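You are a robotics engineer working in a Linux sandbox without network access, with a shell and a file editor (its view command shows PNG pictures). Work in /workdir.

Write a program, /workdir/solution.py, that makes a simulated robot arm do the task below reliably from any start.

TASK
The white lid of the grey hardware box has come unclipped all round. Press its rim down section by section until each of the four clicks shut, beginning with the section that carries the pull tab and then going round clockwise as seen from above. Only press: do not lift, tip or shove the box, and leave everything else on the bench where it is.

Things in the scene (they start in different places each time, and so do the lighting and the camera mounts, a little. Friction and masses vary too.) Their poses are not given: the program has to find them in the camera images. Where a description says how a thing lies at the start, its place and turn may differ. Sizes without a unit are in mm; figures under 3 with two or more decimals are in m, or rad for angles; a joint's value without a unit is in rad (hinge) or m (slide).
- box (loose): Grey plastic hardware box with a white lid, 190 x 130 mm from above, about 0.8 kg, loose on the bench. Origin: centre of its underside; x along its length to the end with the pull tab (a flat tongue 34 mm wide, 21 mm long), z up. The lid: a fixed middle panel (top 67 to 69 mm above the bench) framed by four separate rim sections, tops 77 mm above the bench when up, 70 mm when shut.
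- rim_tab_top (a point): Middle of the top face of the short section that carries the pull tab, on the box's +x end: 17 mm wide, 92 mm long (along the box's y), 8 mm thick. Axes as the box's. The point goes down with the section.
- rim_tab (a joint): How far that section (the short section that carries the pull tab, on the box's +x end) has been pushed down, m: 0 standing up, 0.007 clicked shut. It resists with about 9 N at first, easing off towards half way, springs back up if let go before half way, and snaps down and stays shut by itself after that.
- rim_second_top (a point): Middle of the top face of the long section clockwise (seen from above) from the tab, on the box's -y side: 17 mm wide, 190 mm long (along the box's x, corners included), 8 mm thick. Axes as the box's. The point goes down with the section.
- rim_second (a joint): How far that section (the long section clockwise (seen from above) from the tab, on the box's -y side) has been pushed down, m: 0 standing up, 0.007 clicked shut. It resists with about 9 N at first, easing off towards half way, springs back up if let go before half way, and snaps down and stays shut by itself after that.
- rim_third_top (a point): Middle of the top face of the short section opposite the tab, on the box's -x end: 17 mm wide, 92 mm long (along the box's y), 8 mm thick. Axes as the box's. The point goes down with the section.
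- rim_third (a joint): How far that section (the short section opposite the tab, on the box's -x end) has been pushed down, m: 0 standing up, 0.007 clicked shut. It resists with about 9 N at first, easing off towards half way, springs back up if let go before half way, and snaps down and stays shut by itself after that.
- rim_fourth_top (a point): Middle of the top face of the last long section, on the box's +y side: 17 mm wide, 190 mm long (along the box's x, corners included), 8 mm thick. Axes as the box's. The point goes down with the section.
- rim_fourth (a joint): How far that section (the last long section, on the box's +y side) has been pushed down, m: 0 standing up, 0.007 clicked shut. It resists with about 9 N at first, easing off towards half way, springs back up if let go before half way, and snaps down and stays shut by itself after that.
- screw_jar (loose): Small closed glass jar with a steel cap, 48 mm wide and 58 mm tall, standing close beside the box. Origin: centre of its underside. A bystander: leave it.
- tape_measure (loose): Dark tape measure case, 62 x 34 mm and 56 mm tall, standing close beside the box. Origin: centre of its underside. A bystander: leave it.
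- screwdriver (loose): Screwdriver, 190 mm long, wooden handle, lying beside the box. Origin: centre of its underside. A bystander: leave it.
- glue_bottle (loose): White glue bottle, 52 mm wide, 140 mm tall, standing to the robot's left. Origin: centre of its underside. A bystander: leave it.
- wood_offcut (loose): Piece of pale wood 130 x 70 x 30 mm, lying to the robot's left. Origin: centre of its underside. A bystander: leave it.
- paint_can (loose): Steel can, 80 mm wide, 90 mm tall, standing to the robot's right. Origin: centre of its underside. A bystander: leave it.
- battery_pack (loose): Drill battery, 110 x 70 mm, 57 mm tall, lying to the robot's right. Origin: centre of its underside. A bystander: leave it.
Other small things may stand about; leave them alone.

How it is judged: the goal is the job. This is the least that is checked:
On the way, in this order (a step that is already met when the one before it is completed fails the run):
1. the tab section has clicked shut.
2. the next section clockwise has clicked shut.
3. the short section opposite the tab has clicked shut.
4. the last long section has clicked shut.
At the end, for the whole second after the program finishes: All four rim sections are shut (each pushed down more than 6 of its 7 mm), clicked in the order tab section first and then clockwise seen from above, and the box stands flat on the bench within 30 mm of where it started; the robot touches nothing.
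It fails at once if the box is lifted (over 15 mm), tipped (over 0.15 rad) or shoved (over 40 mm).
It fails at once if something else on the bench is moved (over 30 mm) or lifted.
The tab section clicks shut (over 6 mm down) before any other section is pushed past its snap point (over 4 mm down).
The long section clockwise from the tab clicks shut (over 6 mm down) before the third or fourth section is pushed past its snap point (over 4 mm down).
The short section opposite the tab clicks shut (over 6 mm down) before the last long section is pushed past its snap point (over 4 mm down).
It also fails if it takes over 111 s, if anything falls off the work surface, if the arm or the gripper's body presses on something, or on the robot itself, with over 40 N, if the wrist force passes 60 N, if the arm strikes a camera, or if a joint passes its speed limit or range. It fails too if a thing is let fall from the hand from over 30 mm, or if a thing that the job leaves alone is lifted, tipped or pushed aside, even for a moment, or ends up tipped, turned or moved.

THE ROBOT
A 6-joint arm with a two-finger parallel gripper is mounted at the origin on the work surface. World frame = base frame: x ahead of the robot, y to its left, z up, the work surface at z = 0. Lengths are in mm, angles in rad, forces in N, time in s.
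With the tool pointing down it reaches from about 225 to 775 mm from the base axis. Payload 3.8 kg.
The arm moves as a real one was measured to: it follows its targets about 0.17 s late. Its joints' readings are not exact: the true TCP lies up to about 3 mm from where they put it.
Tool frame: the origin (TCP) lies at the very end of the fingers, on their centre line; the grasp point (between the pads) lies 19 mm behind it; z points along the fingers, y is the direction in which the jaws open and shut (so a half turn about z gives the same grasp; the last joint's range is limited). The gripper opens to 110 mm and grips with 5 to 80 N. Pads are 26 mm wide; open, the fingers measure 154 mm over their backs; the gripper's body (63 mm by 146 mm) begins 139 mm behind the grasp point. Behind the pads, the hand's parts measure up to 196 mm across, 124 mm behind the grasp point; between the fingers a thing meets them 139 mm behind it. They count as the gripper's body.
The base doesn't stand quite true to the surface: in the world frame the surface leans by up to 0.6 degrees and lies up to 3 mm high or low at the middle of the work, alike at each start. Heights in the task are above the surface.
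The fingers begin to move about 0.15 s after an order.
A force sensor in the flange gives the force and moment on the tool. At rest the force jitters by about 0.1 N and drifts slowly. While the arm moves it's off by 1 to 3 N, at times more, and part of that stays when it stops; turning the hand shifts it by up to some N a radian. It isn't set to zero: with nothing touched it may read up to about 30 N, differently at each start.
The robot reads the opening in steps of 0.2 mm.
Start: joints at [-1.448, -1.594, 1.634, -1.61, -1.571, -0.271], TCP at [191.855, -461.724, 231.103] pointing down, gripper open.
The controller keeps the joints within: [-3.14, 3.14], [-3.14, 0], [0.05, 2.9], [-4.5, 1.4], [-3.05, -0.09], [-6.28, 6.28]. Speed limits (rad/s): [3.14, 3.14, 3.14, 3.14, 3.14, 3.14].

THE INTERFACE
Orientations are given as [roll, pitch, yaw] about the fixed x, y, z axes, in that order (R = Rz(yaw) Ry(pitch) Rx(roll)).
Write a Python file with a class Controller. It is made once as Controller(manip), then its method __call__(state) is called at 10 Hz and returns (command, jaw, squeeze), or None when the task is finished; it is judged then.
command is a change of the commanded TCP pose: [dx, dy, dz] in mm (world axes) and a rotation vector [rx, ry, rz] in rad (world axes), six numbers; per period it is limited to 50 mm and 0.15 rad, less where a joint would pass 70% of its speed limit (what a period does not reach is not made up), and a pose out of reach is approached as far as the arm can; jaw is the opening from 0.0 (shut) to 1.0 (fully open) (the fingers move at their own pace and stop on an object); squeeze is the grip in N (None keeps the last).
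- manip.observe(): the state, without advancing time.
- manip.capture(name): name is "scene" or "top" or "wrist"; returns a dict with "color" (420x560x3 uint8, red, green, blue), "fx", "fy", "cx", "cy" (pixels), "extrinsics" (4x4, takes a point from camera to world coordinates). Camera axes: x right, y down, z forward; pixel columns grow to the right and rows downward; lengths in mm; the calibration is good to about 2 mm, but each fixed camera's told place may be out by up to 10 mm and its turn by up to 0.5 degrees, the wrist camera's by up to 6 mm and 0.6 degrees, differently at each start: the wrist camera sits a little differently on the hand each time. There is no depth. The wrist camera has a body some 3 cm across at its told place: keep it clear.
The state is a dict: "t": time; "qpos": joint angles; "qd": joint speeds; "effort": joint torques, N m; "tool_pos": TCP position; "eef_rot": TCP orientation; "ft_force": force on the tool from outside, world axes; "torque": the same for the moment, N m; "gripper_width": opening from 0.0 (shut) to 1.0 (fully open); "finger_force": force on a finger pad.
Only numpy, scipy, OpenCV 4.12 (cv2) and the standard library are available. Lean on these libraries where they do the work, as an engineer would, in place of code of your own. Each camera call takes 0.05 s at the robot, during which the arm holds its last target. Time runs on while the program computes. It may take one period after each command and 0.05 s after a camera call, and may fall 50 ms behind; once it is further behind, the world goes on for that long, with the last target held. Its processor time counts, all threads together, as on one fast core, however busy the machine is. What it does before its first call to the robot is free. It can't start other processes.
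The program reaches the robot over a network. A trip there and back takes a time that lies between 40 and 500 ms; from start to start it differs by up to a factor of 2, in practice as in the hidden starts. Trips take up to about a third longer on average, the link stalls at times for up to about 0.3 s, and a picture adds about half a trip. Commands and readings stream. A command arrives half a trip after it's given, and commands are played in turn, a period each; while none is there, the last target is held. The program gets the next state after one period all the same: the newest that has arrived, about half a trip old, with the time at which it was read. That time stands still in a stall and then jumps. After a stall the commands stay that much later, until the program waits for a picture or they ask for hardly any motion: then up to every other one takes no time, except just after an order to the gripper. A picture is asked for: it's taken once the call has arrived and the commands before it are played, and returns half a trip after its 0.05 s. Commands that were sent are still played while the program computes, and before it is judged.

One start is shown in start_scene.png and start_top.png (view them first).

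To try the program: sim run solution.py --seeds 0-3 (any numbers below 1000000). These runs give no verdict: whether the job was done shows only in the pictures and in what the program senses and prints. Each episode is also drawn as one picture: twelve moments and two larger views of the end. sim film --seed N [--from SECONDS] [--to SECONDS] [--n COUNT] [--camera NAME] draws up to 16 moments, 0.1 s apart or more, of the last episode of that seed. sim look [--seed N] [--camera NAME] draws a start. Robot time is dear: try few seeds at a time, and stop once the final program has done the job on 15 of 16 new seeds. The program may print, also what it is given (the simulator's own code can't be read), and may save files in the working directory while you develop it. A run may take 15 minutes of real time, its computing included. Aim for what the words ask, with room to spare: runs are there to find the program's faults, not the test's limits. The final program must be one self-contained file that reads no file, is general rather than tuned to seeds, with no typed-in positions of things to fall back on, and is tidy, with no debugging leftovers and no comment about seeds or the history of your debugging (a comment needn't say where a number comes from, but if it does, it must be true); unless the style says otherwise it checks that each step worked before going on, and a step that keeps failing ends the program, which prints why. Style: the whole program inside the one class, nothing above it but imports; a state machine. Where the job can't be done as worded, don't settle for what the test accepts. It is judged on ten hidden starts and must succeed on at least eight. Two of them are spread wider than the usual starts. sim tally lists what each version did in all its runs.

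View /workdir/start_scene.png

View /workdir/start_top.png

```bash
cd /workdir; ls -la; sim --help; sim run --help; sim look --help; sim film --help; nproc; python3 -c "import cv2,scipy,numpy;print(cv2.__version__,scipy.__version__,numpy.__version__)"
```

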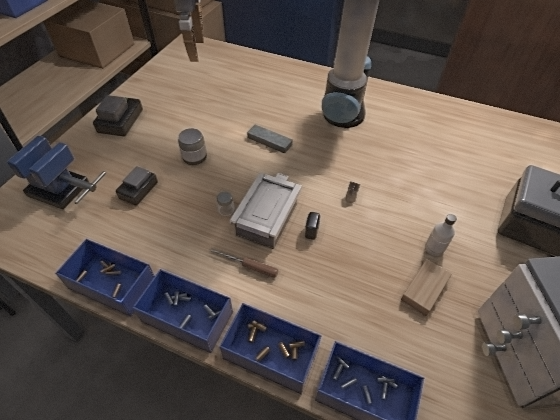

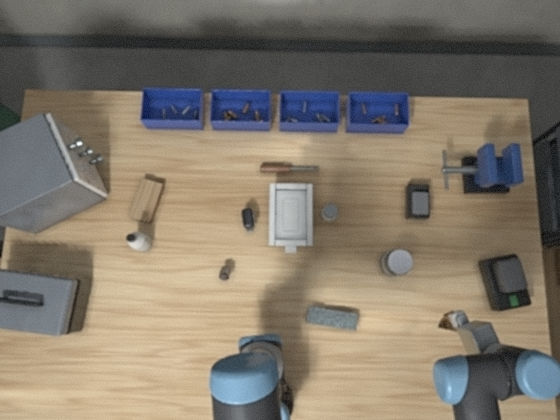

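```text
total 684
drwxr-xr-x  3 agent agent   4096 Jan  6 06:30 .
drwxr-xr-x 23 root  root    4096 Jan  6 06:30 ..
drwxr-xr-x  2 agent agent   4096 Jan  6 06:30 pics
-rw-r--r--  1 agent agent 341173 Jan  1  1970 start_scene.png
-rw-r--r--  1 agent agent 342990 Jan  1  1970 start_top.png
usage: sim [-h] {run,look,film,tally} ...

positional arguments:
  {run,look,film,tally}

options:
  -h, --help            show this help message and exit
usage: sim run [-h] [--seeds SEEDS] [--film] program

positional arguments:
  program

options:
  -h, --help     show this help message and exit
  --seeds SEEDS
  --film
usage: sim look [-h] [--seed SEED] [--camera CAMERA]

options:
  -h, --help       show this help message and exit
  --seed SEED
  --camera CAMERA
usage: sim film [-h] [--seed SEED] [--from START] [--to STOP] [--n N]
                [--camera CAMERA]

options:
  -h, --help       show this help message and exit
  --seed SEED
  --from START
  --to STOP
  --n N
  --camera CAMERA
4
4.12.0 1.16.1 2.3.5
```

```bash
cd /workdir; for s in 1 2 3 4 5 6; do sim look --seed $s --camera top; done; sim look --seed 1 --camera wrist; sim look --seed 1; ls -la pics; sim tally
```

```text
picture: /workdir/pics/look_1.png
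picture: /workdir/pics/look_2.png
picture: /workdir/pics/look_3.png
picture: /workdir/pics/look_4.png
picture: /workdir/pics/look_5.png
picture: /workdir/pics/look_6.png
picture: /workdir/pics/look_7.png
picture: /workdir/pics/look_8.png
total 2672
drwxr-xr-x 2 agent agent   4096 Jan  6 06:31 .
drwxr-xr-x 3 agent agent   4096 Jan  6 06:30 ..
-rw-r--r-- 1 agent agent 342859 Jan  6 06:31 look_1.png
-rw-r--r-- 1 agent agent 347303 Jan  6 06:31 look_2.png
-rw-r--r-- 1 agent agent 346895 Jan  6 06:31 look_3.png
-rw-r--r-- 1 agent agent 343893 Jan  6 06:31 look_4.png
-rw-r--r-- 1 agent agent 347649 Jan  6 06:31 look_5.png
-rw-r--r-- 1 agent agent 337627 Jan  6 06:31 look_6.png
-rw-r--r-- 1 agent agent 323216 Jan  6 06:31 look_7.png
-rw-r--r-- 1 agent agent 329486 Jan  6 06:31 look_8.png
no runs yet
```

```bash
cd /workdir; python3 -c "
import cv2,numpy as np
im=[cv2.imread(f'pics/look_{i}.png') for i in range(1,9)]
cv2.imwrite('m.png',np.vstack([np.hstack(im[0:3]),np.hstack(im[3:6]),np.hstack(im[6:8]+[im[0]*0])]))"
```

View /workdir/m.png

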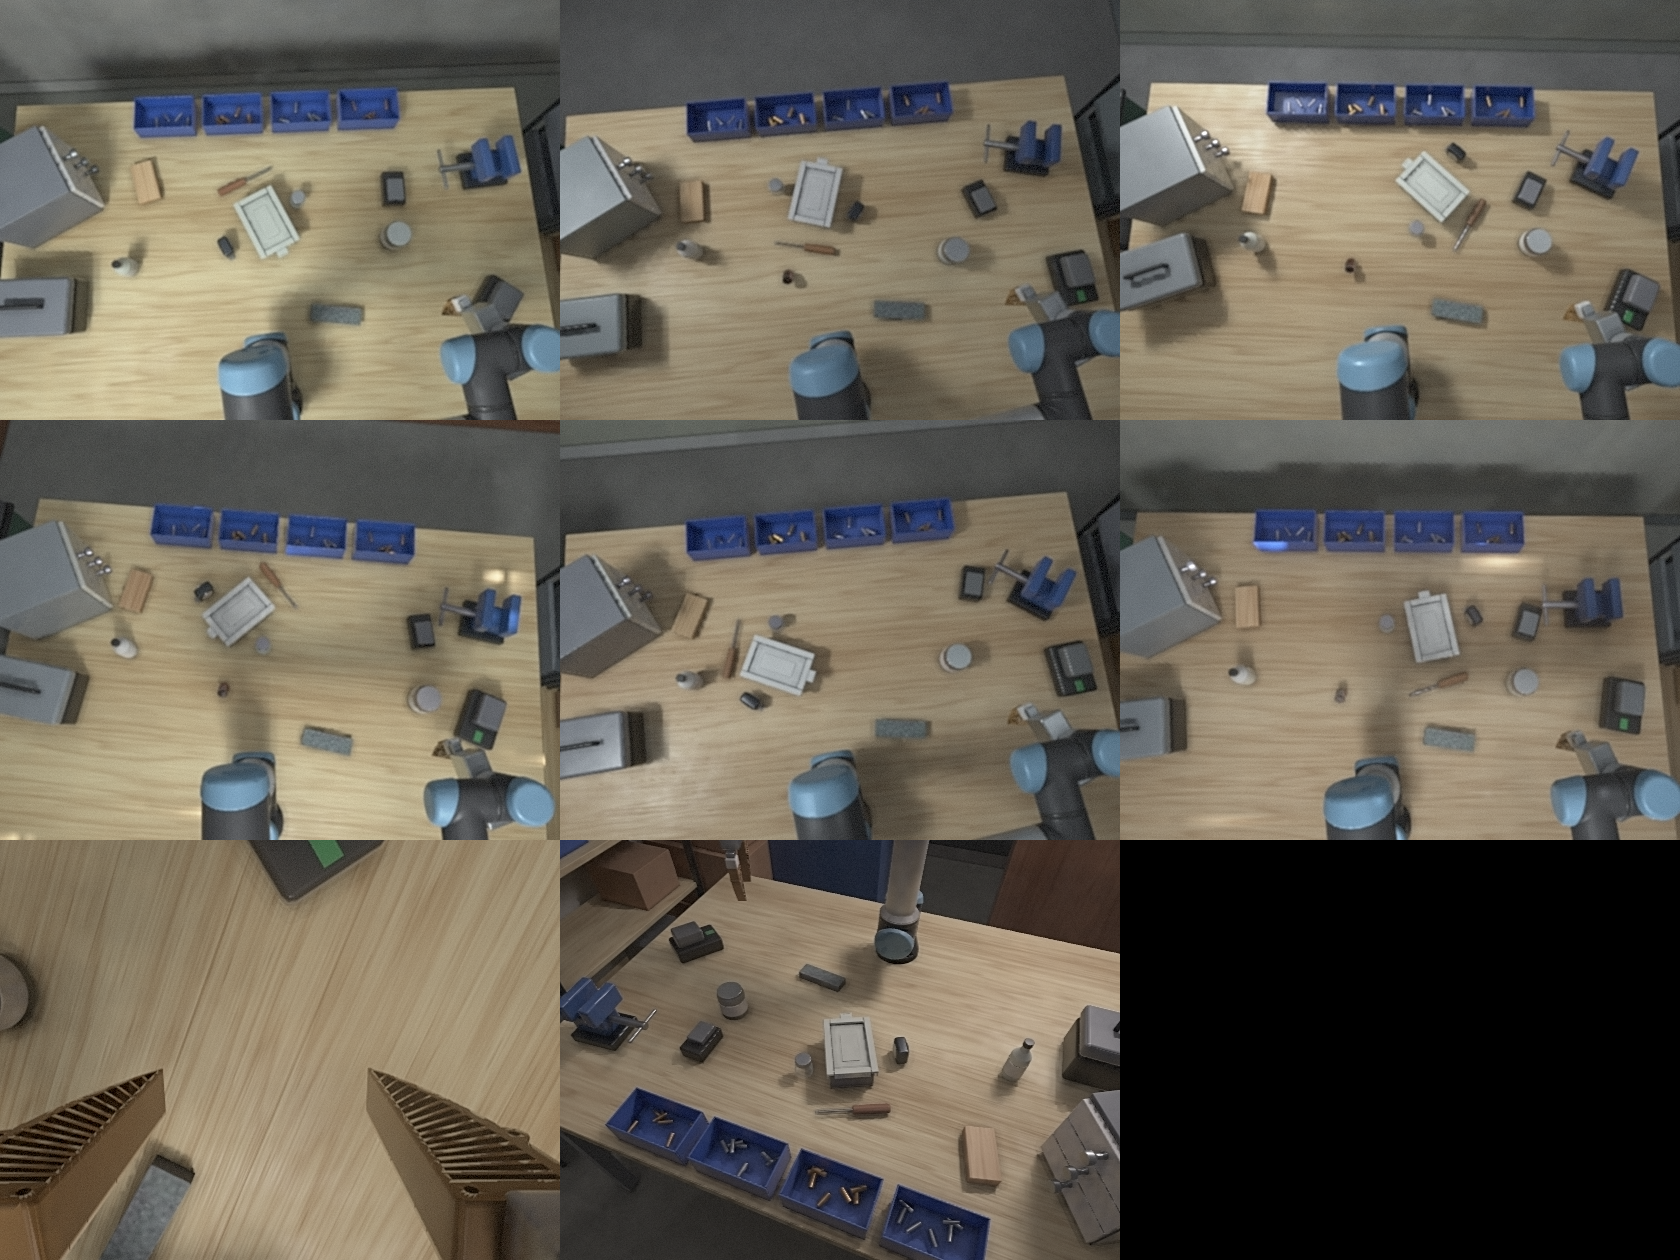

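```bash
cd /workdir; mkdir -p data; cat > probe0.py <<'E'
import numpy as np, pickle, time
class Controller:
    def __init__(s,m): s.m=m
    def __call__(s,st):
        np.set_printoptions(precision=3,suppress=True)
        print(st)
        d={}
        for n in ("top","scene","wrist"):
            c=s.m.capture(n); d[n]=c
            print(n,{k:v for k,v in c.items() if k!='color'}, s.m.observe()['t'])
        d['st']=st
        pickle.dump(d,open('data/p0.pkl','wb'))
        return None
E
sim run probe0.py --seeds 1
```

```text
seed 1: ran (2.82 s)
  peaks (forces smoothed over 0.04 s; joint_speed as a share of its limit): {'wrist_N': 0.03, 'joint_speed': 0.0}
  printed:
    {'t': 0.0, 'qpos': array([-1.448, -1.594,  1.634, -1.61 , -1.571, -0.271]), 'qd': array([-0.001,  0.001, -0.003, -0.   ,  0.004,  0.003]), 'effort': array([  0.134, -23.284, -24.55 ,  -2.851,   0.036,   0.034]), 'tool_pos': array([ 191.853, -461.727,  231.101]), 'eef_rot': array([-3.142,  0.   ,  1.965]), 'ft_force': array([  2.677, -17.711,  -7.95 ]), 'torque': array([-0.208, -0.017, -0.011]), 'finger_force': 0.0, 'gripper_width': 0.9992579185520362}
    top {'fx': 439.19311721042146, 'fy': 439.19311721042146, 'cx': 276.76922667994364, 'cy': 208.78037995507913, 'extrinsics': array([[  -0.038,   -0.978,    0.207,  278.827],
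           [  -0.999,    0.04 ,    0.005,  -14.587],
           [  -0.013,   -0.207,   -0.978, 1377.496],
           [   0.   ,    0.   ,    0.   ,    1.   ]])} 0.375
    scene {'fx': 399.5973597404094, 'fy': 399.5973597404094, 'cx': 280.228388943877, 'cy': 210.54021738372828, 'extrinsics': array([[  -0.361,    0.727,   -0.585, 1170.597],
           [   0.933,    0.288,   -0.217,  226.012],
           [   0.011,   -0.624,   -0.782,  883.593],
           [   0.   ,    0.   ,    0.   ,    1.   ]])} 0.8083
    wrist {'fx': 424.53274701467706, 'fy': 424.53274701467706, 'cx': 283.77850431483336, 'cy': 203.05002535906016, 'extrinsics': array([[  -0.924,   -0.372,   -0.086,  215.105],
           [  -0.382,    0.9  ,    0.208, -532.945],
           [  -0.   ,    0.226,   -0.974,  452.649],
           [   0.   ,    0.   ,    0.   ,    1.   ]])} 1.2833
1 run
```

```bash
cd /workdir; cat > coarse.py <<'E'
import numpy as np, cv2, pickle, time
def project(shot,P):
    E=np.asarray(shot['extrinsics']); c=(P-E[:3,3])@E[:3,:3]
    return np.stack([shot['fx']*c[...,0]/c[...,2]+shot['cx'],shot['fy']*c[...,1]/c[...,2]+shot['cy']],-1).astype(np.float32)
def coarse(shot,dbg=None):
    res=4.
    xs=np.arange(120,900,res); ys=np.arange(-560,560,res)
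    X,Y=np.meshgrid(xs,ys)
    uv=project(shot,np.stack([X,Y,np.full_like(X,77)],-1))
    im=cv2.remap(shot['color'],uv,None,cv2.INTER_LINEAR,borderMode=cv2.BORDER_REPLICATE).astype(np.float32)+1
    bench=np.median(im.reshape(-1,3),0)
    rel=im/bench
    pale=np.clip((rel[...,2]/rel[...,0]-1.08)/0.2,0,1)*np.clip((rel[...,0]-0.55)/0.25,0,1)
    g=np.arange(-33,34)*res; GX,GY=np.meshgrid(g,g)
    out=[]
    for yaw in np.radians(np.arange(0,180,5)):
        a=np.abs(GX*np.cos(yaw)+GY*np.sin(yaw)); b=np.abs(-GX*np.sin(yaw)+GY*np.cos(yaw))
        d=np.maximum(a-95,b-65)
        ins=d<0; ring=(d>0)&(d<20)
        k=(ins/ins.sum()-ring/ring.sum()).astype(np.float32)
        s=cv2.filter2D(pale,-1,k)
        _,v,_,(i,j)=cv2.minMaxLoc(s)
        out.append((v,xs[i],ys[j],np.degrees(yaw)))
    out.sort(reverse=True); b=out[0]
    far=[o for o in out if np.hypot(o[1]-b[1],o[2]-b[2])>100]
    return b,pale
if __name__=="__main__":
    d=pickle.load(open('data/p0.pkl','rb'))['top']; ims=[]
    for f in [f'pics/look_{i}.png' for i in range(1,7)]+['start_top.png']:
        d['color']=cv2.imread(f)[...,::-1].copy(); t=time.time(); b,p=coarse(d); print(b,time.time()-t); ims.append(p*255)
    cv2.imwrite('m.png',np.hstack(ims))
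E
python3 coarse.py
```

View /workdir/m.png

```text
(0.8877334594726562, np.float64(516.0), np.float64(24.0), np.float64(25.0)) 0.8023972511291504
(0.8705441355705261, np.float64(608.0), np.float64(56.0), np.float64(165.0)) 0.7869687080383301
(0.8450068831443787, np.float64(620.0), np.float64(-120.0), np.float64(45.0)) 0.7674720287322998
(0.8570042848587036, np.float64(616.0), np.float64(108.0), np.float64(130.0)) 0.7299289703369141
(0.8413538336753845, np.float64(456.0), np.float64(176.0), np.float64(70.0)) 0.7010757923126221
(0.8553487658500671, np.float64(556.0), np.float64(-112.0), np.float64(10.0)) 0.7385170459747314
(0.8701485991477966, np.float64(540.0), np.float64(-48.0), np.float64(175.0)) 0.7114264965057373
[ WARN:0@5.381] global loadsave.cpp:1063 imwrite_ Unsupported depth image for selected encoder is fallbacked to CV_8U.
```

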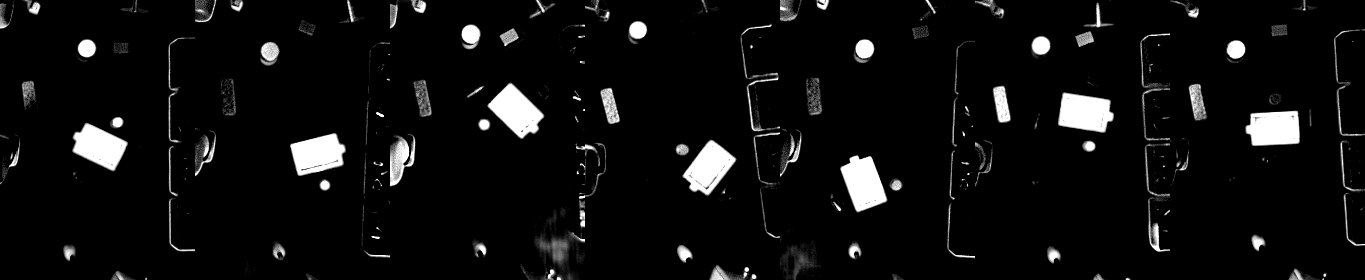

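```bash
cd /workdir; cat > probe1.py <<'E'
import numpy as np, cv2, pickle, time
from scipy.spatial.transform import Rotation as Rot
def project(shot,P):
    E=np.asarray(shot['extrinsics']); c=(P-E[:3,3])@E[:3,:3]
    return np.stack([shot['fx']*c[...,0]/c[...,2]+shot['cx'],shot['fy']*c[...,1]/c[...,2]+shot['cy']],-1).astype(np.float32)
def match(shot,xs,ys,yaws):
    res=xs[1]-xs[0]
    X,Y=np.meshgrid(xs,ys)
    uv=project(shot,np.stack([X,Y,np.full_like(X,77)],-1))
    im=cv2.remap(shot['color'],uv,None,cv2.INTER_LINEAR,borderMode=cv2.BORDER_REPLICATE).astype(np.float32)+1
    bench=np.median(im.reshape(-1,3),0)
    rel=im/bench
    pale=np.clip((rel[...,2]/rel[...,0]-1.08)/0.2,0,1)*np.clip((rel[...,0]-0.55)/0.25,0,1)
    n=int(136/res); g=np.arange(-n,n+1)*res; GX,GY=np.meshgrid(g,g)
    out=[]
    for yaw in yaws:
        a=GX*np.cos(yaw)+GY*np.sin(yaw); b=np.abs(-GX*np.sin(yaw)+GY*np.cos(yaw))
        d=np.minimum(np.maximum(abs(a)-95,b-65),np.maximum(abs(a-105)-11,b-17))
        ins=(d<0)&(d>-15); ring=(d>0)&(d<15)
        k=(ins/ins.sum()-ring/ring.sum()).astype(np.float32)
        s=cv2.filter2D(pale,-1,k)
        _,v,_,(i,j)=cv2.minMaxLoc(s)
        out.append((v,xs[i],ys[j],yaw))
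    return np.array(max(out))
def wrap(a): return (a+np.pi)%(2*np.pi)-np.pi
class Controller:
    def __init__(s,m): s.m=m; s.g=None; s.log=[]; s.d={}; s.jaw=1.0
    def __call__(s,st):
        s.st=st
        if s.g is None: s.p=np.array(st['tool_pos']); s.yaw=st['eef_rot'][2]; s.g=s.run()
        s.log.append([st['t'],*s.p,s.yaw,*st['tool_pos'],*st['eef_rot'],*st['ft_force'],st['gripper_width'],*st['qpos']])
        try: c=next(s.g)
        except StopIteration:
            s.d['log']=np.array(s.log); pickle.dump(s.d,open('data/p1.pkl','wb')); return None
        s.p=s.p+c[:3]; s.yaw+=c[3]
        return [*c[:3],0,0,c[3]],s.jaw,20
    def go(s,p,yaw,w=10):
        d=np.r_[np.array(p)-s.p,yaw-s.yaw]; n=int(max(np.linalg.norm(d[:3])/18,abs(d[3])/0.08,4))
        for x in np.diff((1-np.cos(np.linspace(0,np.pi,n+1)))/2): yield d*x
        for i in range(w): yield np.zeros(4)
    def run(s):
        s.d['top']=c=s.m.capture('top')
        b=match(c,np.arange(200,860,5.),np.arange(-500,500,5.),np.radians(np.arange(0,360,6))); print(b)
        y0=b[3]+np.pi/2; y0=np.pi+ (y0-np.pi+np.pi)%np.pi-np.pi
        ests=[]
        for k,y in enumerate((y0,y0+np.pi)):
            yield from s.go([b[1]+60*np.cos(y),b[2]+60*np.sin(y),200],y)
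            s.d[f'w{k}']=c=s.m.capture('wrist')
            e=match(c,b[1]+np.arange(-160,160,1.5),b[2]+np.arange(-160,160,1.5),b[3]+np.radians(np.arange(-6,6.1,1))); print(e); ests.append(e)
        e=np.mean(ests,0); s.d['e']=e; s.jaw=0.
        y=e[3]+np.pi/2; y=s.yaw+(y-s.yaw+np.pi/2)%np.pi-np.pi/2
        xy=e[1:3]+86.5*np.array([np.cos(e[3]),np.sin(e[3])])
        yield from s.go([*xy,150],y,3)
        yield from s.go([*xy,88],y,12)
        s.d['w2']=s.m.capture('wrist')
        f0=s.st['ft_force'][2]
        while s.p[2]>58 and s.st['ft_force'][2]-f0<16:
            yield np.array([0,0,-0.3 if s.p[2]>78 else -0.12,0])
        for i in range(10): yield np.zeros(4)
        s.d['w3']=s.m.capture('wrist')
        yield from s.go([*xy,110],y,8)
        s.d['w4']=s.m.capture('wrist')
E
sim run probe1.py --seeds 1; python3 -c "
import pickle,numpy as np,cv2
np.set_printoptions(precision=2,suppress=True,linewidth=200,threshold=100000)
d=pickle.load(open('data/p1.pkl','rb'))
L=d['log']; print(L[:150:3,:15]); print(L[150:][:,[0,3,5,6,7,11,12,13]])
im=[d[k]['color'][...,::-1] for k in ('w0','w1','w2','w3','w4','top')]
cv2.imwrite('m.png',np.vstack([np.hstack(im[:3]),np.hstack(im[3:])]))"
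```

View /workdir/m.png

```text
seed 1: ran (32.82 s, 0.67 s of it while the program computed)
  peaks (forces smoothed over 0.04 s; joint_speed as a share of its limit): {'wrist_N': 25.66, 'joint_speed': 0.42}
  printed:
    [  0.83692229 520.          25.           3.56047167]
    [  0.91550398 531.          19.5          3.59537826]
    [  0.92648578 523.5          9.           3.59537826]
seed 1 drawn, picture: /workdir/pics/film_2_1.png
1 run
[[   0.    191.85 -461.73  231.1     1.96  191.85 -461.73  231.1    -3.14    0.      1.96    2.68  -17.71   -7.95    1.  ]
 [   1.02  197.65 -451.39  230.51    1.97  191.85 -461.73  231.1    -3.14    0.      1.96    2.75  -17.56   -7.83    1.  ]
 [   1.27  214.6  -421.17  228.77    1.97  192.46 -460.62  231.01   -3.14   -0.      1.96    2.72  -17.51   -7.5     1.  ]
 [   1.66  241.41 -373.37  226.03    1.97  202.79 -442.35  229.99   -3.14   -0.      1.97    2.41  -17.34   -8.9     1.  ]
 [   1.96  276.03 -311.65  222.48    1.97  222.72 -407.2   228.03   -3.14   -0.      1.97    2.56  -17.76   -8.1     1.  ]
 [   2.26  315.82 -240.71  218.41    1.97  252.35 -354.96  225.08   -3.14   -0.      1.97    3.99  -16.52   -8.13    1.  ]
 [   2.53  357.74 -165.97  214.12    1.98  285.76 -295.99  221.68   -3.14    0.      1.97    2.19  -16.54   -7.88    1.  ]
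 [   2.81  398.59  -93.14  209.93    1.98  322.82 -230.35  217.85    3.14    0.      1.98    2.69  -18.04   -6.46    1.  ]
 [   3.13  435.25  -27.78  206.18    1.98  368.01 -149.91  213.2     3.14    0.      1.98    1.77  -17.35   -6.82    1.  ]
 [   3.46  464.92   25.12  203.14    1.99  410.89  -73.1   208.87    3.14    0.      1.98    3.01  -17.2    -7.1     1.  ]
 [   3.7   485.34   61.53  201.05    1.99  438.31  -23.72  206.06    3.14    0.      1.99    2.73  -17.69   -9.44    1.  ]
 [   4.06  494.95   78.66  200.07    1.99  471.36   35.89  202.61   -3.14   -0.      1.99    3.7   -16.69   -8.13    1.  ]
 [   4.36  495.6    79.81  200.      1.99  488.62   67.16  200.74   -3.14   -0.      1.99    3.59  -16.98   -7.79    1.  ]
 [   4.67  495.6    79.81  200.      1.99  495.12   78.99  200.03   -3.14   -0.      1.99    2.77  -17.53   -7.94    1.  ]
 [   4.96  495.6    79.81  200.      1.99  495.58   79.79  200.     -3.14   -0.      1.99    2.54  -17.43   -7.59    1.  ]
 [   6.07  495.67   79.63  200.      1.99  495.6    79.82  200.     -3.14   -0.      1.99    2.72  -17.26   -7.65    1.  ]
 [   6.37  496.85   76.99  200.      2.07  495.6    79.81  200.      3.14    0.      1.99    2.61  -17.67   -7.69    1.  ]
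 [   6.68  499.37   71.33  200.      2.23  496.01   78.88  200.      3.14    0.      2.02    2.47  -17.5    -7.93    1.  ]
 [   6.97  503.09   62.97  200.      2.47  497.39   75.8   200.      3.14   -0.      2.11    2.94  -16.33   -7.6     1.  ]
 [   7.28  507.8    52.41  200.      2.78  500.19   69.52  200.01    3.14   -0.      2.29    4.12  -17.06   -8.33    1.  ]
 [   7.58  513.21   40.25  200.      3.12  504.15   60.65  200.01   -3.14    0.      2.54    3.8   -15.49   -7.69    1.  ]
 [   7.84  519.02   27.21  200.      3.5   508.44   51.01  200.     -3.14   -0.      2.82    3.71  -12.78   -7.57    1.  ]
 [   8.17  524.88   14.04  200.      3.87  514.38   37.68  200.01   -3.14    0.     -3.09    4.78  -13.23   -8.17    1.  ]
 [   8.48  530.46    1.5   200.      4.23  520.54   23.87  200.01   -3.14    0.     -2.69    4.28  -10.71   -8.57    1.  ]
 [   8.78  535.43   -9.67  200.      4.55  525.79   12.06  200.01   -3.14    0.     -2.35    2.59  -10.34   -8.31    1.  ]
 [   9.07  539.51  -18.82  200.      4.82  531.2    -0.1   200.     -3.14   -0.     -2.      0.65  -10.66   -8.54    1.  ]
 [   9.33  542.45  -25.43  200.      5.01  535.42   -9.58  200.     -3.14   -0.     -1.73   -0.09  -10.05   -7.67    1.  ]
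 [   9.68  544.09  -29.1   200.      5.11  540.04  -19.99  199.99    3.14    0.     -1.43   -0.61  -10.37   -7.78    1.  ]
 [   9.97  544.4   -29.81  200.      5.13  542.69  -25.97  200.      3.14    0.     -1.26   -2.22  -10.36   -8.59    1.  ]
 [  10.26  544.4   -29.81  200.      5.13  544.09  -29.1   199.99    3.14    0.     -1.17   -1.79  -10.7    -7.79    1.  ]
 [  10.57  544.4   -29.81  200.      5.13  544.4   -29.79  200.     -3.14    0.     -1.15   -1.99  -10.25   -7.9     1.  ]
 [  10.86  544.4   -29.81  200.      5.13  544.41  -29.81  200.     -3.14    0.     -1.15   -1.63  -10.29   -7.72    1.  ]
 [  11.82  482.29  -25.79  167.27    5.15  544.41  -29.81  200.01   -3.14   -0.     -1.15   -1.74  -10.61   -7.91    1.  ]
 [  12.12  449.5   -23.67  150.      5.17  526.8   -28.84  190.75   -3.14   -0.     -1.15   -0.72  -10.57   -8.62    0.68]
 [  12.43  449.5   -23.67  140.92    5.17  464.83  -24.83  158.48    3.14    0.     -1.12   -3.83  -11.24   -7.32    0.01]
 [  12.72  449.5   -23.67   88.      5.17  450.06  -23.71  150.37   -3.14   -0.     -1.12   -2.9   -10.82   -7.22    0.  ]
 [  13.03  449.5   -23.67   88.      5.17  450.14  -23.89  121.89   -3.14   -0.     -1.12   -3.15  -10.3    -6.59    0.  ]
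 [  13.3   449.5   -23.67   88.      5.17  449.41  -23.64   90.34    3.14    0.     -1.12   -1.99  -10.12   -7.83    0.  ]
 [  13.61  449.5   -23.67   88.      5.17  449.5   -23.66   88.06    3.14    0.     -1.12   -1.66  -10.75   -7.46    0.  ]
 [  13.92  449.5   -23.67   88.      5.17  449.5   -23.66   88.     -3.14    0.     -1.12   -1.94  -10.4    -7.38    0.  ]
 [  14.81  449.5   -23.67   87.1     5.17  449.5   -23.66   88.     -3.14    0.     -1.12   -1.8   -10.83   -7.81    0.  ]
 [  15.17  449.5   -23.67   86.2     5.17  449.51  -23.66   87.6    -3.14    0.     -1.12   -2.31  -11.14   -7.48    0.  ]
 [  15.44  449.5   -23.67   85.3     5.17  449.51  -23.66   86.8    -3.14    0.     -1.12   -1.74  -11.14   -7.35    0.  ]
 [  15.75  449.5   -23.67   84.4     5.17  449.51  -23.66   86.04   -3.14    0.     -1.12   -2.78  -10.78   -8.19    0.  ]
 [  16.03  449.5   -23.67   83.5     5.17  449.5   -23.66   85.19   -3.14    0.     -1.12   -3.64  -11.26   -8.02    0.  ]
 [  16.33  449.5   -23.67   82.6     5.17  449.5   -23.66   84.3    -3.14    0.     -1.12   -2.66  -10.98   -7.6     0.  ]
 [  16.66  449.5   -23.67   81.7     5.17  449.51  -23.66   83.32   -3.14    0.     -1.12   -2.75  -10.67   -7.56    0.  ]
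 [  16.97  449.5   -23.67   80.8     5.17  449.51  -23.67   82.4    -3.14    0.     -1.12   -2.76  -11.24   -7.45    0.  ]
 [  17.26  449.5   -23.67   79.9     5.17  449.5   -23.67   81.52   -3.14    0.     -1.12   -2.93  -10.98   -7.6     0.  ]
 [  17.48  449.5   -23.67   79.      5.17  449.51  -23.67   80.85   -3.14    0.     -1.12   -2.28  -10.61   -7.72    0.  ]]
[[ 17.84  78.1  449.51 -23.66  79.77  -2.35 -10.    -7.57]
 [ 17.96  77.8  449.5  -23.67  79.42  -2.5  -10.23  -8.15]
 [ 18.06  77.68 449.51 -23.66  79.12  -2.14 -10.37  -7.6 ]
 [ 18.16  77.56 449.51 -23.66  78.82  -2.39 -11.1   -7.55]
 [ 18.27  77.44 449.51 -23.66  78.5   -2.15 -11.16  -7.56]
 [ 18.37  77.32 449.51 -23.66  78.2   -2.14 -11.21  -7.06]
 [ 18.48  77.2  449.51 -23.67  77.91  -2.66 -11.26  -7.15]
 [ 18.53  77.08 449.5  -23.66  77.8   -2.57 -11.03  -7.1 ]
 [ 18.63  76.96 449.5  -23.67  77.65  -2.27 -10.82  -7.55]
 [ 18.72  76.84 449.5  -23.66  77.54  -2.27 -11.13  -7.58]
 [ 18.84  76.72 449.5  -23.67  77.39  -2.42 -11.08  -7.68]
 [ 18.94  76.6  449.5  -23.67  77.27  -2.27 -11.69  -7.55]
 [ 19.01  76.48 449.5  -23.66  77.19  -2.29 -11.76  -7.41]
 [ 19.15  76.36 449.51 -23.66  77.02  -2.26 -11.84  -7.86]
 [ 19.27  76.24 449.5  -23.67  76.88  -2.36 -11.97  -7.65]
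 [ 19.35  76.12 449.51 -23.66  76.78  -2.03 -11.34  -7.8 ]
 [ 19.44  76.   449.51 -23.66  76.67  -1.89 -11.44  -8.02]
 [ 19.53  75.88 449.5  -23.67  76.56  -1.75 -11.87  -7.76]
 [ 19.67  75.76 449.51 -23.66  76.42  -2.31 -11.63  -7.75]
 [ 19.76  75.64 449.51 -23.66  76.31  -2.25 -11.62  -7.85]
 [ 19.82  75.52 449.51 -23.66  76.23  -2.33 -11.85  -7.83]
 [ 19.96  75.4  449.51 -23.66  76.07  -2.49 -11.63  -7.71]
 [ 20.02  75.28 449.5  -23.67  76.    -2.34 -11.72  -7.85]
 [ 20.12  75.16 449.5  -23.66  75.88  -2.51 -11.47  -7.85]
 [ 20.24  75.04 449.51 -23.66  75.73  -2.57 -11.85  -8.13]
 [ 20.34  74.92 449.5  -23.66  75.61  -2.34 -11.38  -8.09]
 [ 20.46  74.8  449.52 -23.67  75.49  -2.31 -11.43  -7.76]
 [ 20.55  74.68 449.53 -23.67  75.4   -2.48 -11.6   -7.08]
 [ 20.68  74.56 449.57 -23.69  75.3   -2.68 -11.68  -5.69]
 [ 20.77  74.44 449.58 -23.69  75.22  -3.28 -11.52  -4.68]
 [ 20.8   74.32 449.59 -23.7   75.2   -3.19 -11.78  -4.63]
 [ 20.88  74.2  449.6  -23.7   75.14  -3.62 -11.61  -3.95]
 [ 21.05  74.08 449.63 -23.71  75.01  -4.03 -11.36  -2.09]
 [ 21.18  73.96 449.67 -23.72  74.92  -4.03 -11.    -1.1 ]
 [ 21.26  73.84 449.68 -23.73  74.86  -4.49 -11.04  -0.19]
 [ 21.32  73.72 449.7  -23.74  74.82  -4.81 -10.92   0.61]
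 [ 21.46  73.6  449.7  -23.73  74.69  -3.53 -10.89  -5.75]
 [ 21.55  73.48 449.65 -23.71  74.37  -2.72 -10.73  -4.26]
 [ 21.62  73.36 449.65 -23.71  74.27  -2.92 -11.31  -4.32]
 [ 21.76  73.24 449.67 -23.72  74.14  -3.21 -10.73  -2.99]
 [ 21.87  73.12 449.69 -23.73  74.04  -3.48 -11.12  -2.24]
 [ 21.94  73.   449.7  -23.73  73.98  -3.62 -11.07  -2.07]
 [ 22.02  72.88 449.71 -23.73  73.91  -3.89 -10.67  -1.96]
 [ 22.16  72.76 449.72 -23.74  73.78  -3.92 -10.56  -0.83]
 [ 22.27  72.64 449.74 -23.74  73.68  -3.89 -10.89   0.3 ]
 [ 22.37  72.52 449.75 -23.75  73.6   -4.46 -10.32   0.79]
 [ 22.47  72.4  449.6  -23.69  73.26  -2.42 -11.15  -7.36]
 [ 22.56  72.28 449.51 -23.67  72.98  -1.99 -11.44  -7.  ]
 [ 22.62  72.16 449.51 -23.66  72.88  -2.78 -11.15  -7.22]
 [ 22.68  72.04 449.51 -23.66  72.8   -2.28 -11.    -7.12]
 [ 22.83  71.92 449.5  -23.67  72.62  -2.11 -10.98  -7.29]
 [ 22.97  71.8  449.51 -23.67  72.46  -2.27 -10.52  -7.25]
 [ 23.07  71.68 449.51 -23.66  72.34  -2.17 -10.01  -7.15]
 [ 23.17  71.56 449.5  -23.66  72.22  -2.13 -10.69  -6.97]
 [ 23.27  71.44 449.5  -23.66  72.1   -2.04 -10.49  -7.15]
 [ 23.32  71.32 449.5  -23.66  72.03  -2.49 -10.67  -7.35]
 [ 23.46  71.2  449.51 -23.66  71.87  -2.21 -10.45  -7.25]
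 [ 23.57  71.08 449.51 -23.67  71.74  -2.41 -10.38  -7.39]
 [ 23.64  70.96 449.5  -23.67  71.65  -2.24 -10.57  -7.19]
 [ 23.73  70.84 449.5  -23.67  71.55  -2.2  -10.5   -7.58]
 [ 23.87  70.72 449.51 -23.67  71.38  -2.12 -10.55  -7.27]
 [ 23.97  70.6  449.5  -23.66  71.26  -1.62 -10.19  -7.27]
 [ 24.06  70.48 449.51 -23.66  71.15  -2.06 -10.6   -7.9 ]
 [ 24.17  70.36 449.51 -23.66  71.02  -2.25 -10.43  -7.64]
 [ 24.22  70.24 449.51 -23.66  70.96  -2.23 -10.28  -7.54]
 [ 24.32  70.12 449.51 -23.66  70.84  -2.33 -11.09  -7.72]
 [ 24.47  70.   449.51 -23.67  70.66  -2.55 -10.67  -7.49]
 [ 24.57  69.88 449.5  -23.66  70.54  -2.39 -10.67  -7.68]
 [ 24.67  69.76 449.51 -23.66  70.42  -2.13 -10.58  -7.55]
 [ 24.68  69.64 449.5  -23.67  70.4   -2.08 -10.53  -7.45]
 [ 24.78  69.52 449.5  -23.66  70.28  -2.21 -10.08  -7.86]
 [ 24.95  69.4  449.51 -23.66  70.08  -2.13 -10.57  -7.66]
 [ 25.07  69.28 449.51 -23.66  69.94  -1.96 -10.94  -7.75]
 [ 25.14  69.16 449.5  -23.66  69.85  -1.77 -10.7   -7.4 ]
 [ 25.27  69.04 449.51 -23.67  69.7   -1.81 -10.8   -7.24]
 [ 25.36  68.92 449.51 -23.66  69.59  -1.97 -10.31  -7.68]
 [ 25.46  68.8  449.5  -23.66  69.47  -2.09 -10.71  -7.58]
 [ 25.55  68.68 449.5  -23.67  69.36  -1.96 -10.68  -8.16]
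 [ 25.62  68.56 449.5  -23.66  69.27  -1.87 -10.74  -7.76]
 [ 25.75  68.44 449.51 -23.66  69.12  -1.7  -10.37  -7.73]
 [ 25.87  68.32 449.5  -23.66  68.98  -2.03 -10.08  -7.88]
 [ 25.96  68.2  449.5  -23.66  68.87  -1.8  -10.41  -7.85]
 [ 26.06  68.08 449.5  -23.67  68.75  -1.14 -10.81  -7.86]
 [ 26.17  67.96 449.51 -23.66  68.62  -2.12 -10.59  -7.81]
 [ 26.27  67.84 449.5  -23.66  68.5   -1.76 -10.77  -7.77]
 [ 26.37  67.72 449.52 -23.67  68.4   -1.93 -10.48  -7.29]
 [ 26.43  67.6  449.53 -23.67  68.35  -2.23 -10.79  -6.91]
 [ 26.55  67.48 449.56 -23.69  68.24  -2.55 -10.94  -5.91]
 [ 26.67  67.36 449.58 -23.69  68.15  -2.74 -10.77  -4.58]
 [ 26.76  67.24 449.59 -23.7   68.08  -3.15 -10.62  -3.99]
 [ 26.8   67.12 449.61 -23.7   68.05  -3.52 -10.9   -3.35]
 [ 26.94  67.   449.64 -23.71  67.94  -3.92 -10.37  -2.44]
 [ 26.99  66.88 449.65 -23.72  67.9   -3.77 -10.05  -1.78]
 [ 27.17  66.76 449.68 -23.73  67.77  -4.5  -10.37   0.34]
 [ 27.27  66.64 449.72 -23.74  67.67  -4.81  -9.98   1.55]
 [ 27.35  66.52 449.74 -23.74  67.61  -5.6  -10.13   3.19]
 [ 27.47  66.4  449.77 -23.75  67.53  -6.3   -9.91   3.92]
 [ 27.57  66.28 449.78 -23.76  67.46  -6.89  -9.77   4.95]
 [ 27.64  66.16 449.8  -23.76  67.42  -6.66  -9.54   5.5 ]
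 [ 27.76  66.04 449.82 -23.77  67.35  -7.44  -9.67   7.24]
 [ 27.88  65.92 449.84 -23.78  67.27  -7.97  -9.17   8.14]
 [ 27.97  65.8  449.86 -23.79  67.22  -8.13  -8.88   9.37]
 [ 28.07  65.8  449.88 -23.8   67.15  -8.56  -8.96  11.  ]
 [ 28.13  65.8  449.89 -23.8   67.1   -8.65  -8.84  11.7 ]
 [ 28.25  65.8  449.92 -23.81  67.03  -9.48  -8.76  13.02]
 [ 28.33  65.8  449.93 -23.81  66.98  -9.34  -8.92  14.  ]
 [ 28.44  65.8  449.95 -23.82  66.91  -9.74  -8.67  15.55]
 [ 28.57  65.8  449.96 -23.82  66.89 -10.15  -8.62  15.96]
 [ 28.66  65.8  449.96 -23.82  66.89 -10.26  -8.54  15.56]
 [ 28.76  65.8  449.96 -23.82  66.89 -10.34  -8.53  15.77]
 [ 28.87  65.8  449.96 -23.82  66.89 -10.18  -8.67  15.9 ]
 [ 28.97  65.8  449.96 -23.82  66.89 -10.3   -8.74  15.93]
 [ 29.68  72.27 449.96 -23.82  66.89 -10.35  -8.66  15.73]
 [ 29.77  87.9  449.96 -23.82  66.89 -10.35  -8.32  15.83]
 [ 29.8  103.53 449.96 -23.82  66.89 -10.3   -8.61  16.03]
 [ 29.9  110.   449.96 -23.82  66.89 -10.31  -8.39  15.93]
 [ 30.07 110.   449.51 -23.65  68.95  -2.46 -10.77  -8.87]
 [ 30.12 110.   449.32 -23.59  72.79  -1.99 -10.15  -9.13]
 [ 30.18 110.   449.41 -23.64  79.09  -2.86 -10.23  -9.49]
 [ 30.35 110.   449.85 -23.78 100.    -0.93 -11.09  -7.01]
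 [ 30.45 110.   449.82 -23.77 106.69  -1.3  -10.33  -7.7 ]
 [ 30.57 110.   449.63 -23.71 109.18  -2.01 -10.97  -8.13]
 [ 30.66 110.   449.55 -23.68 109.72  -2.14 -10.8   -8.34]
 [ 30.76 110.   449.54 -23.68 109.93  -2.   -10.62  -8.54]]
```

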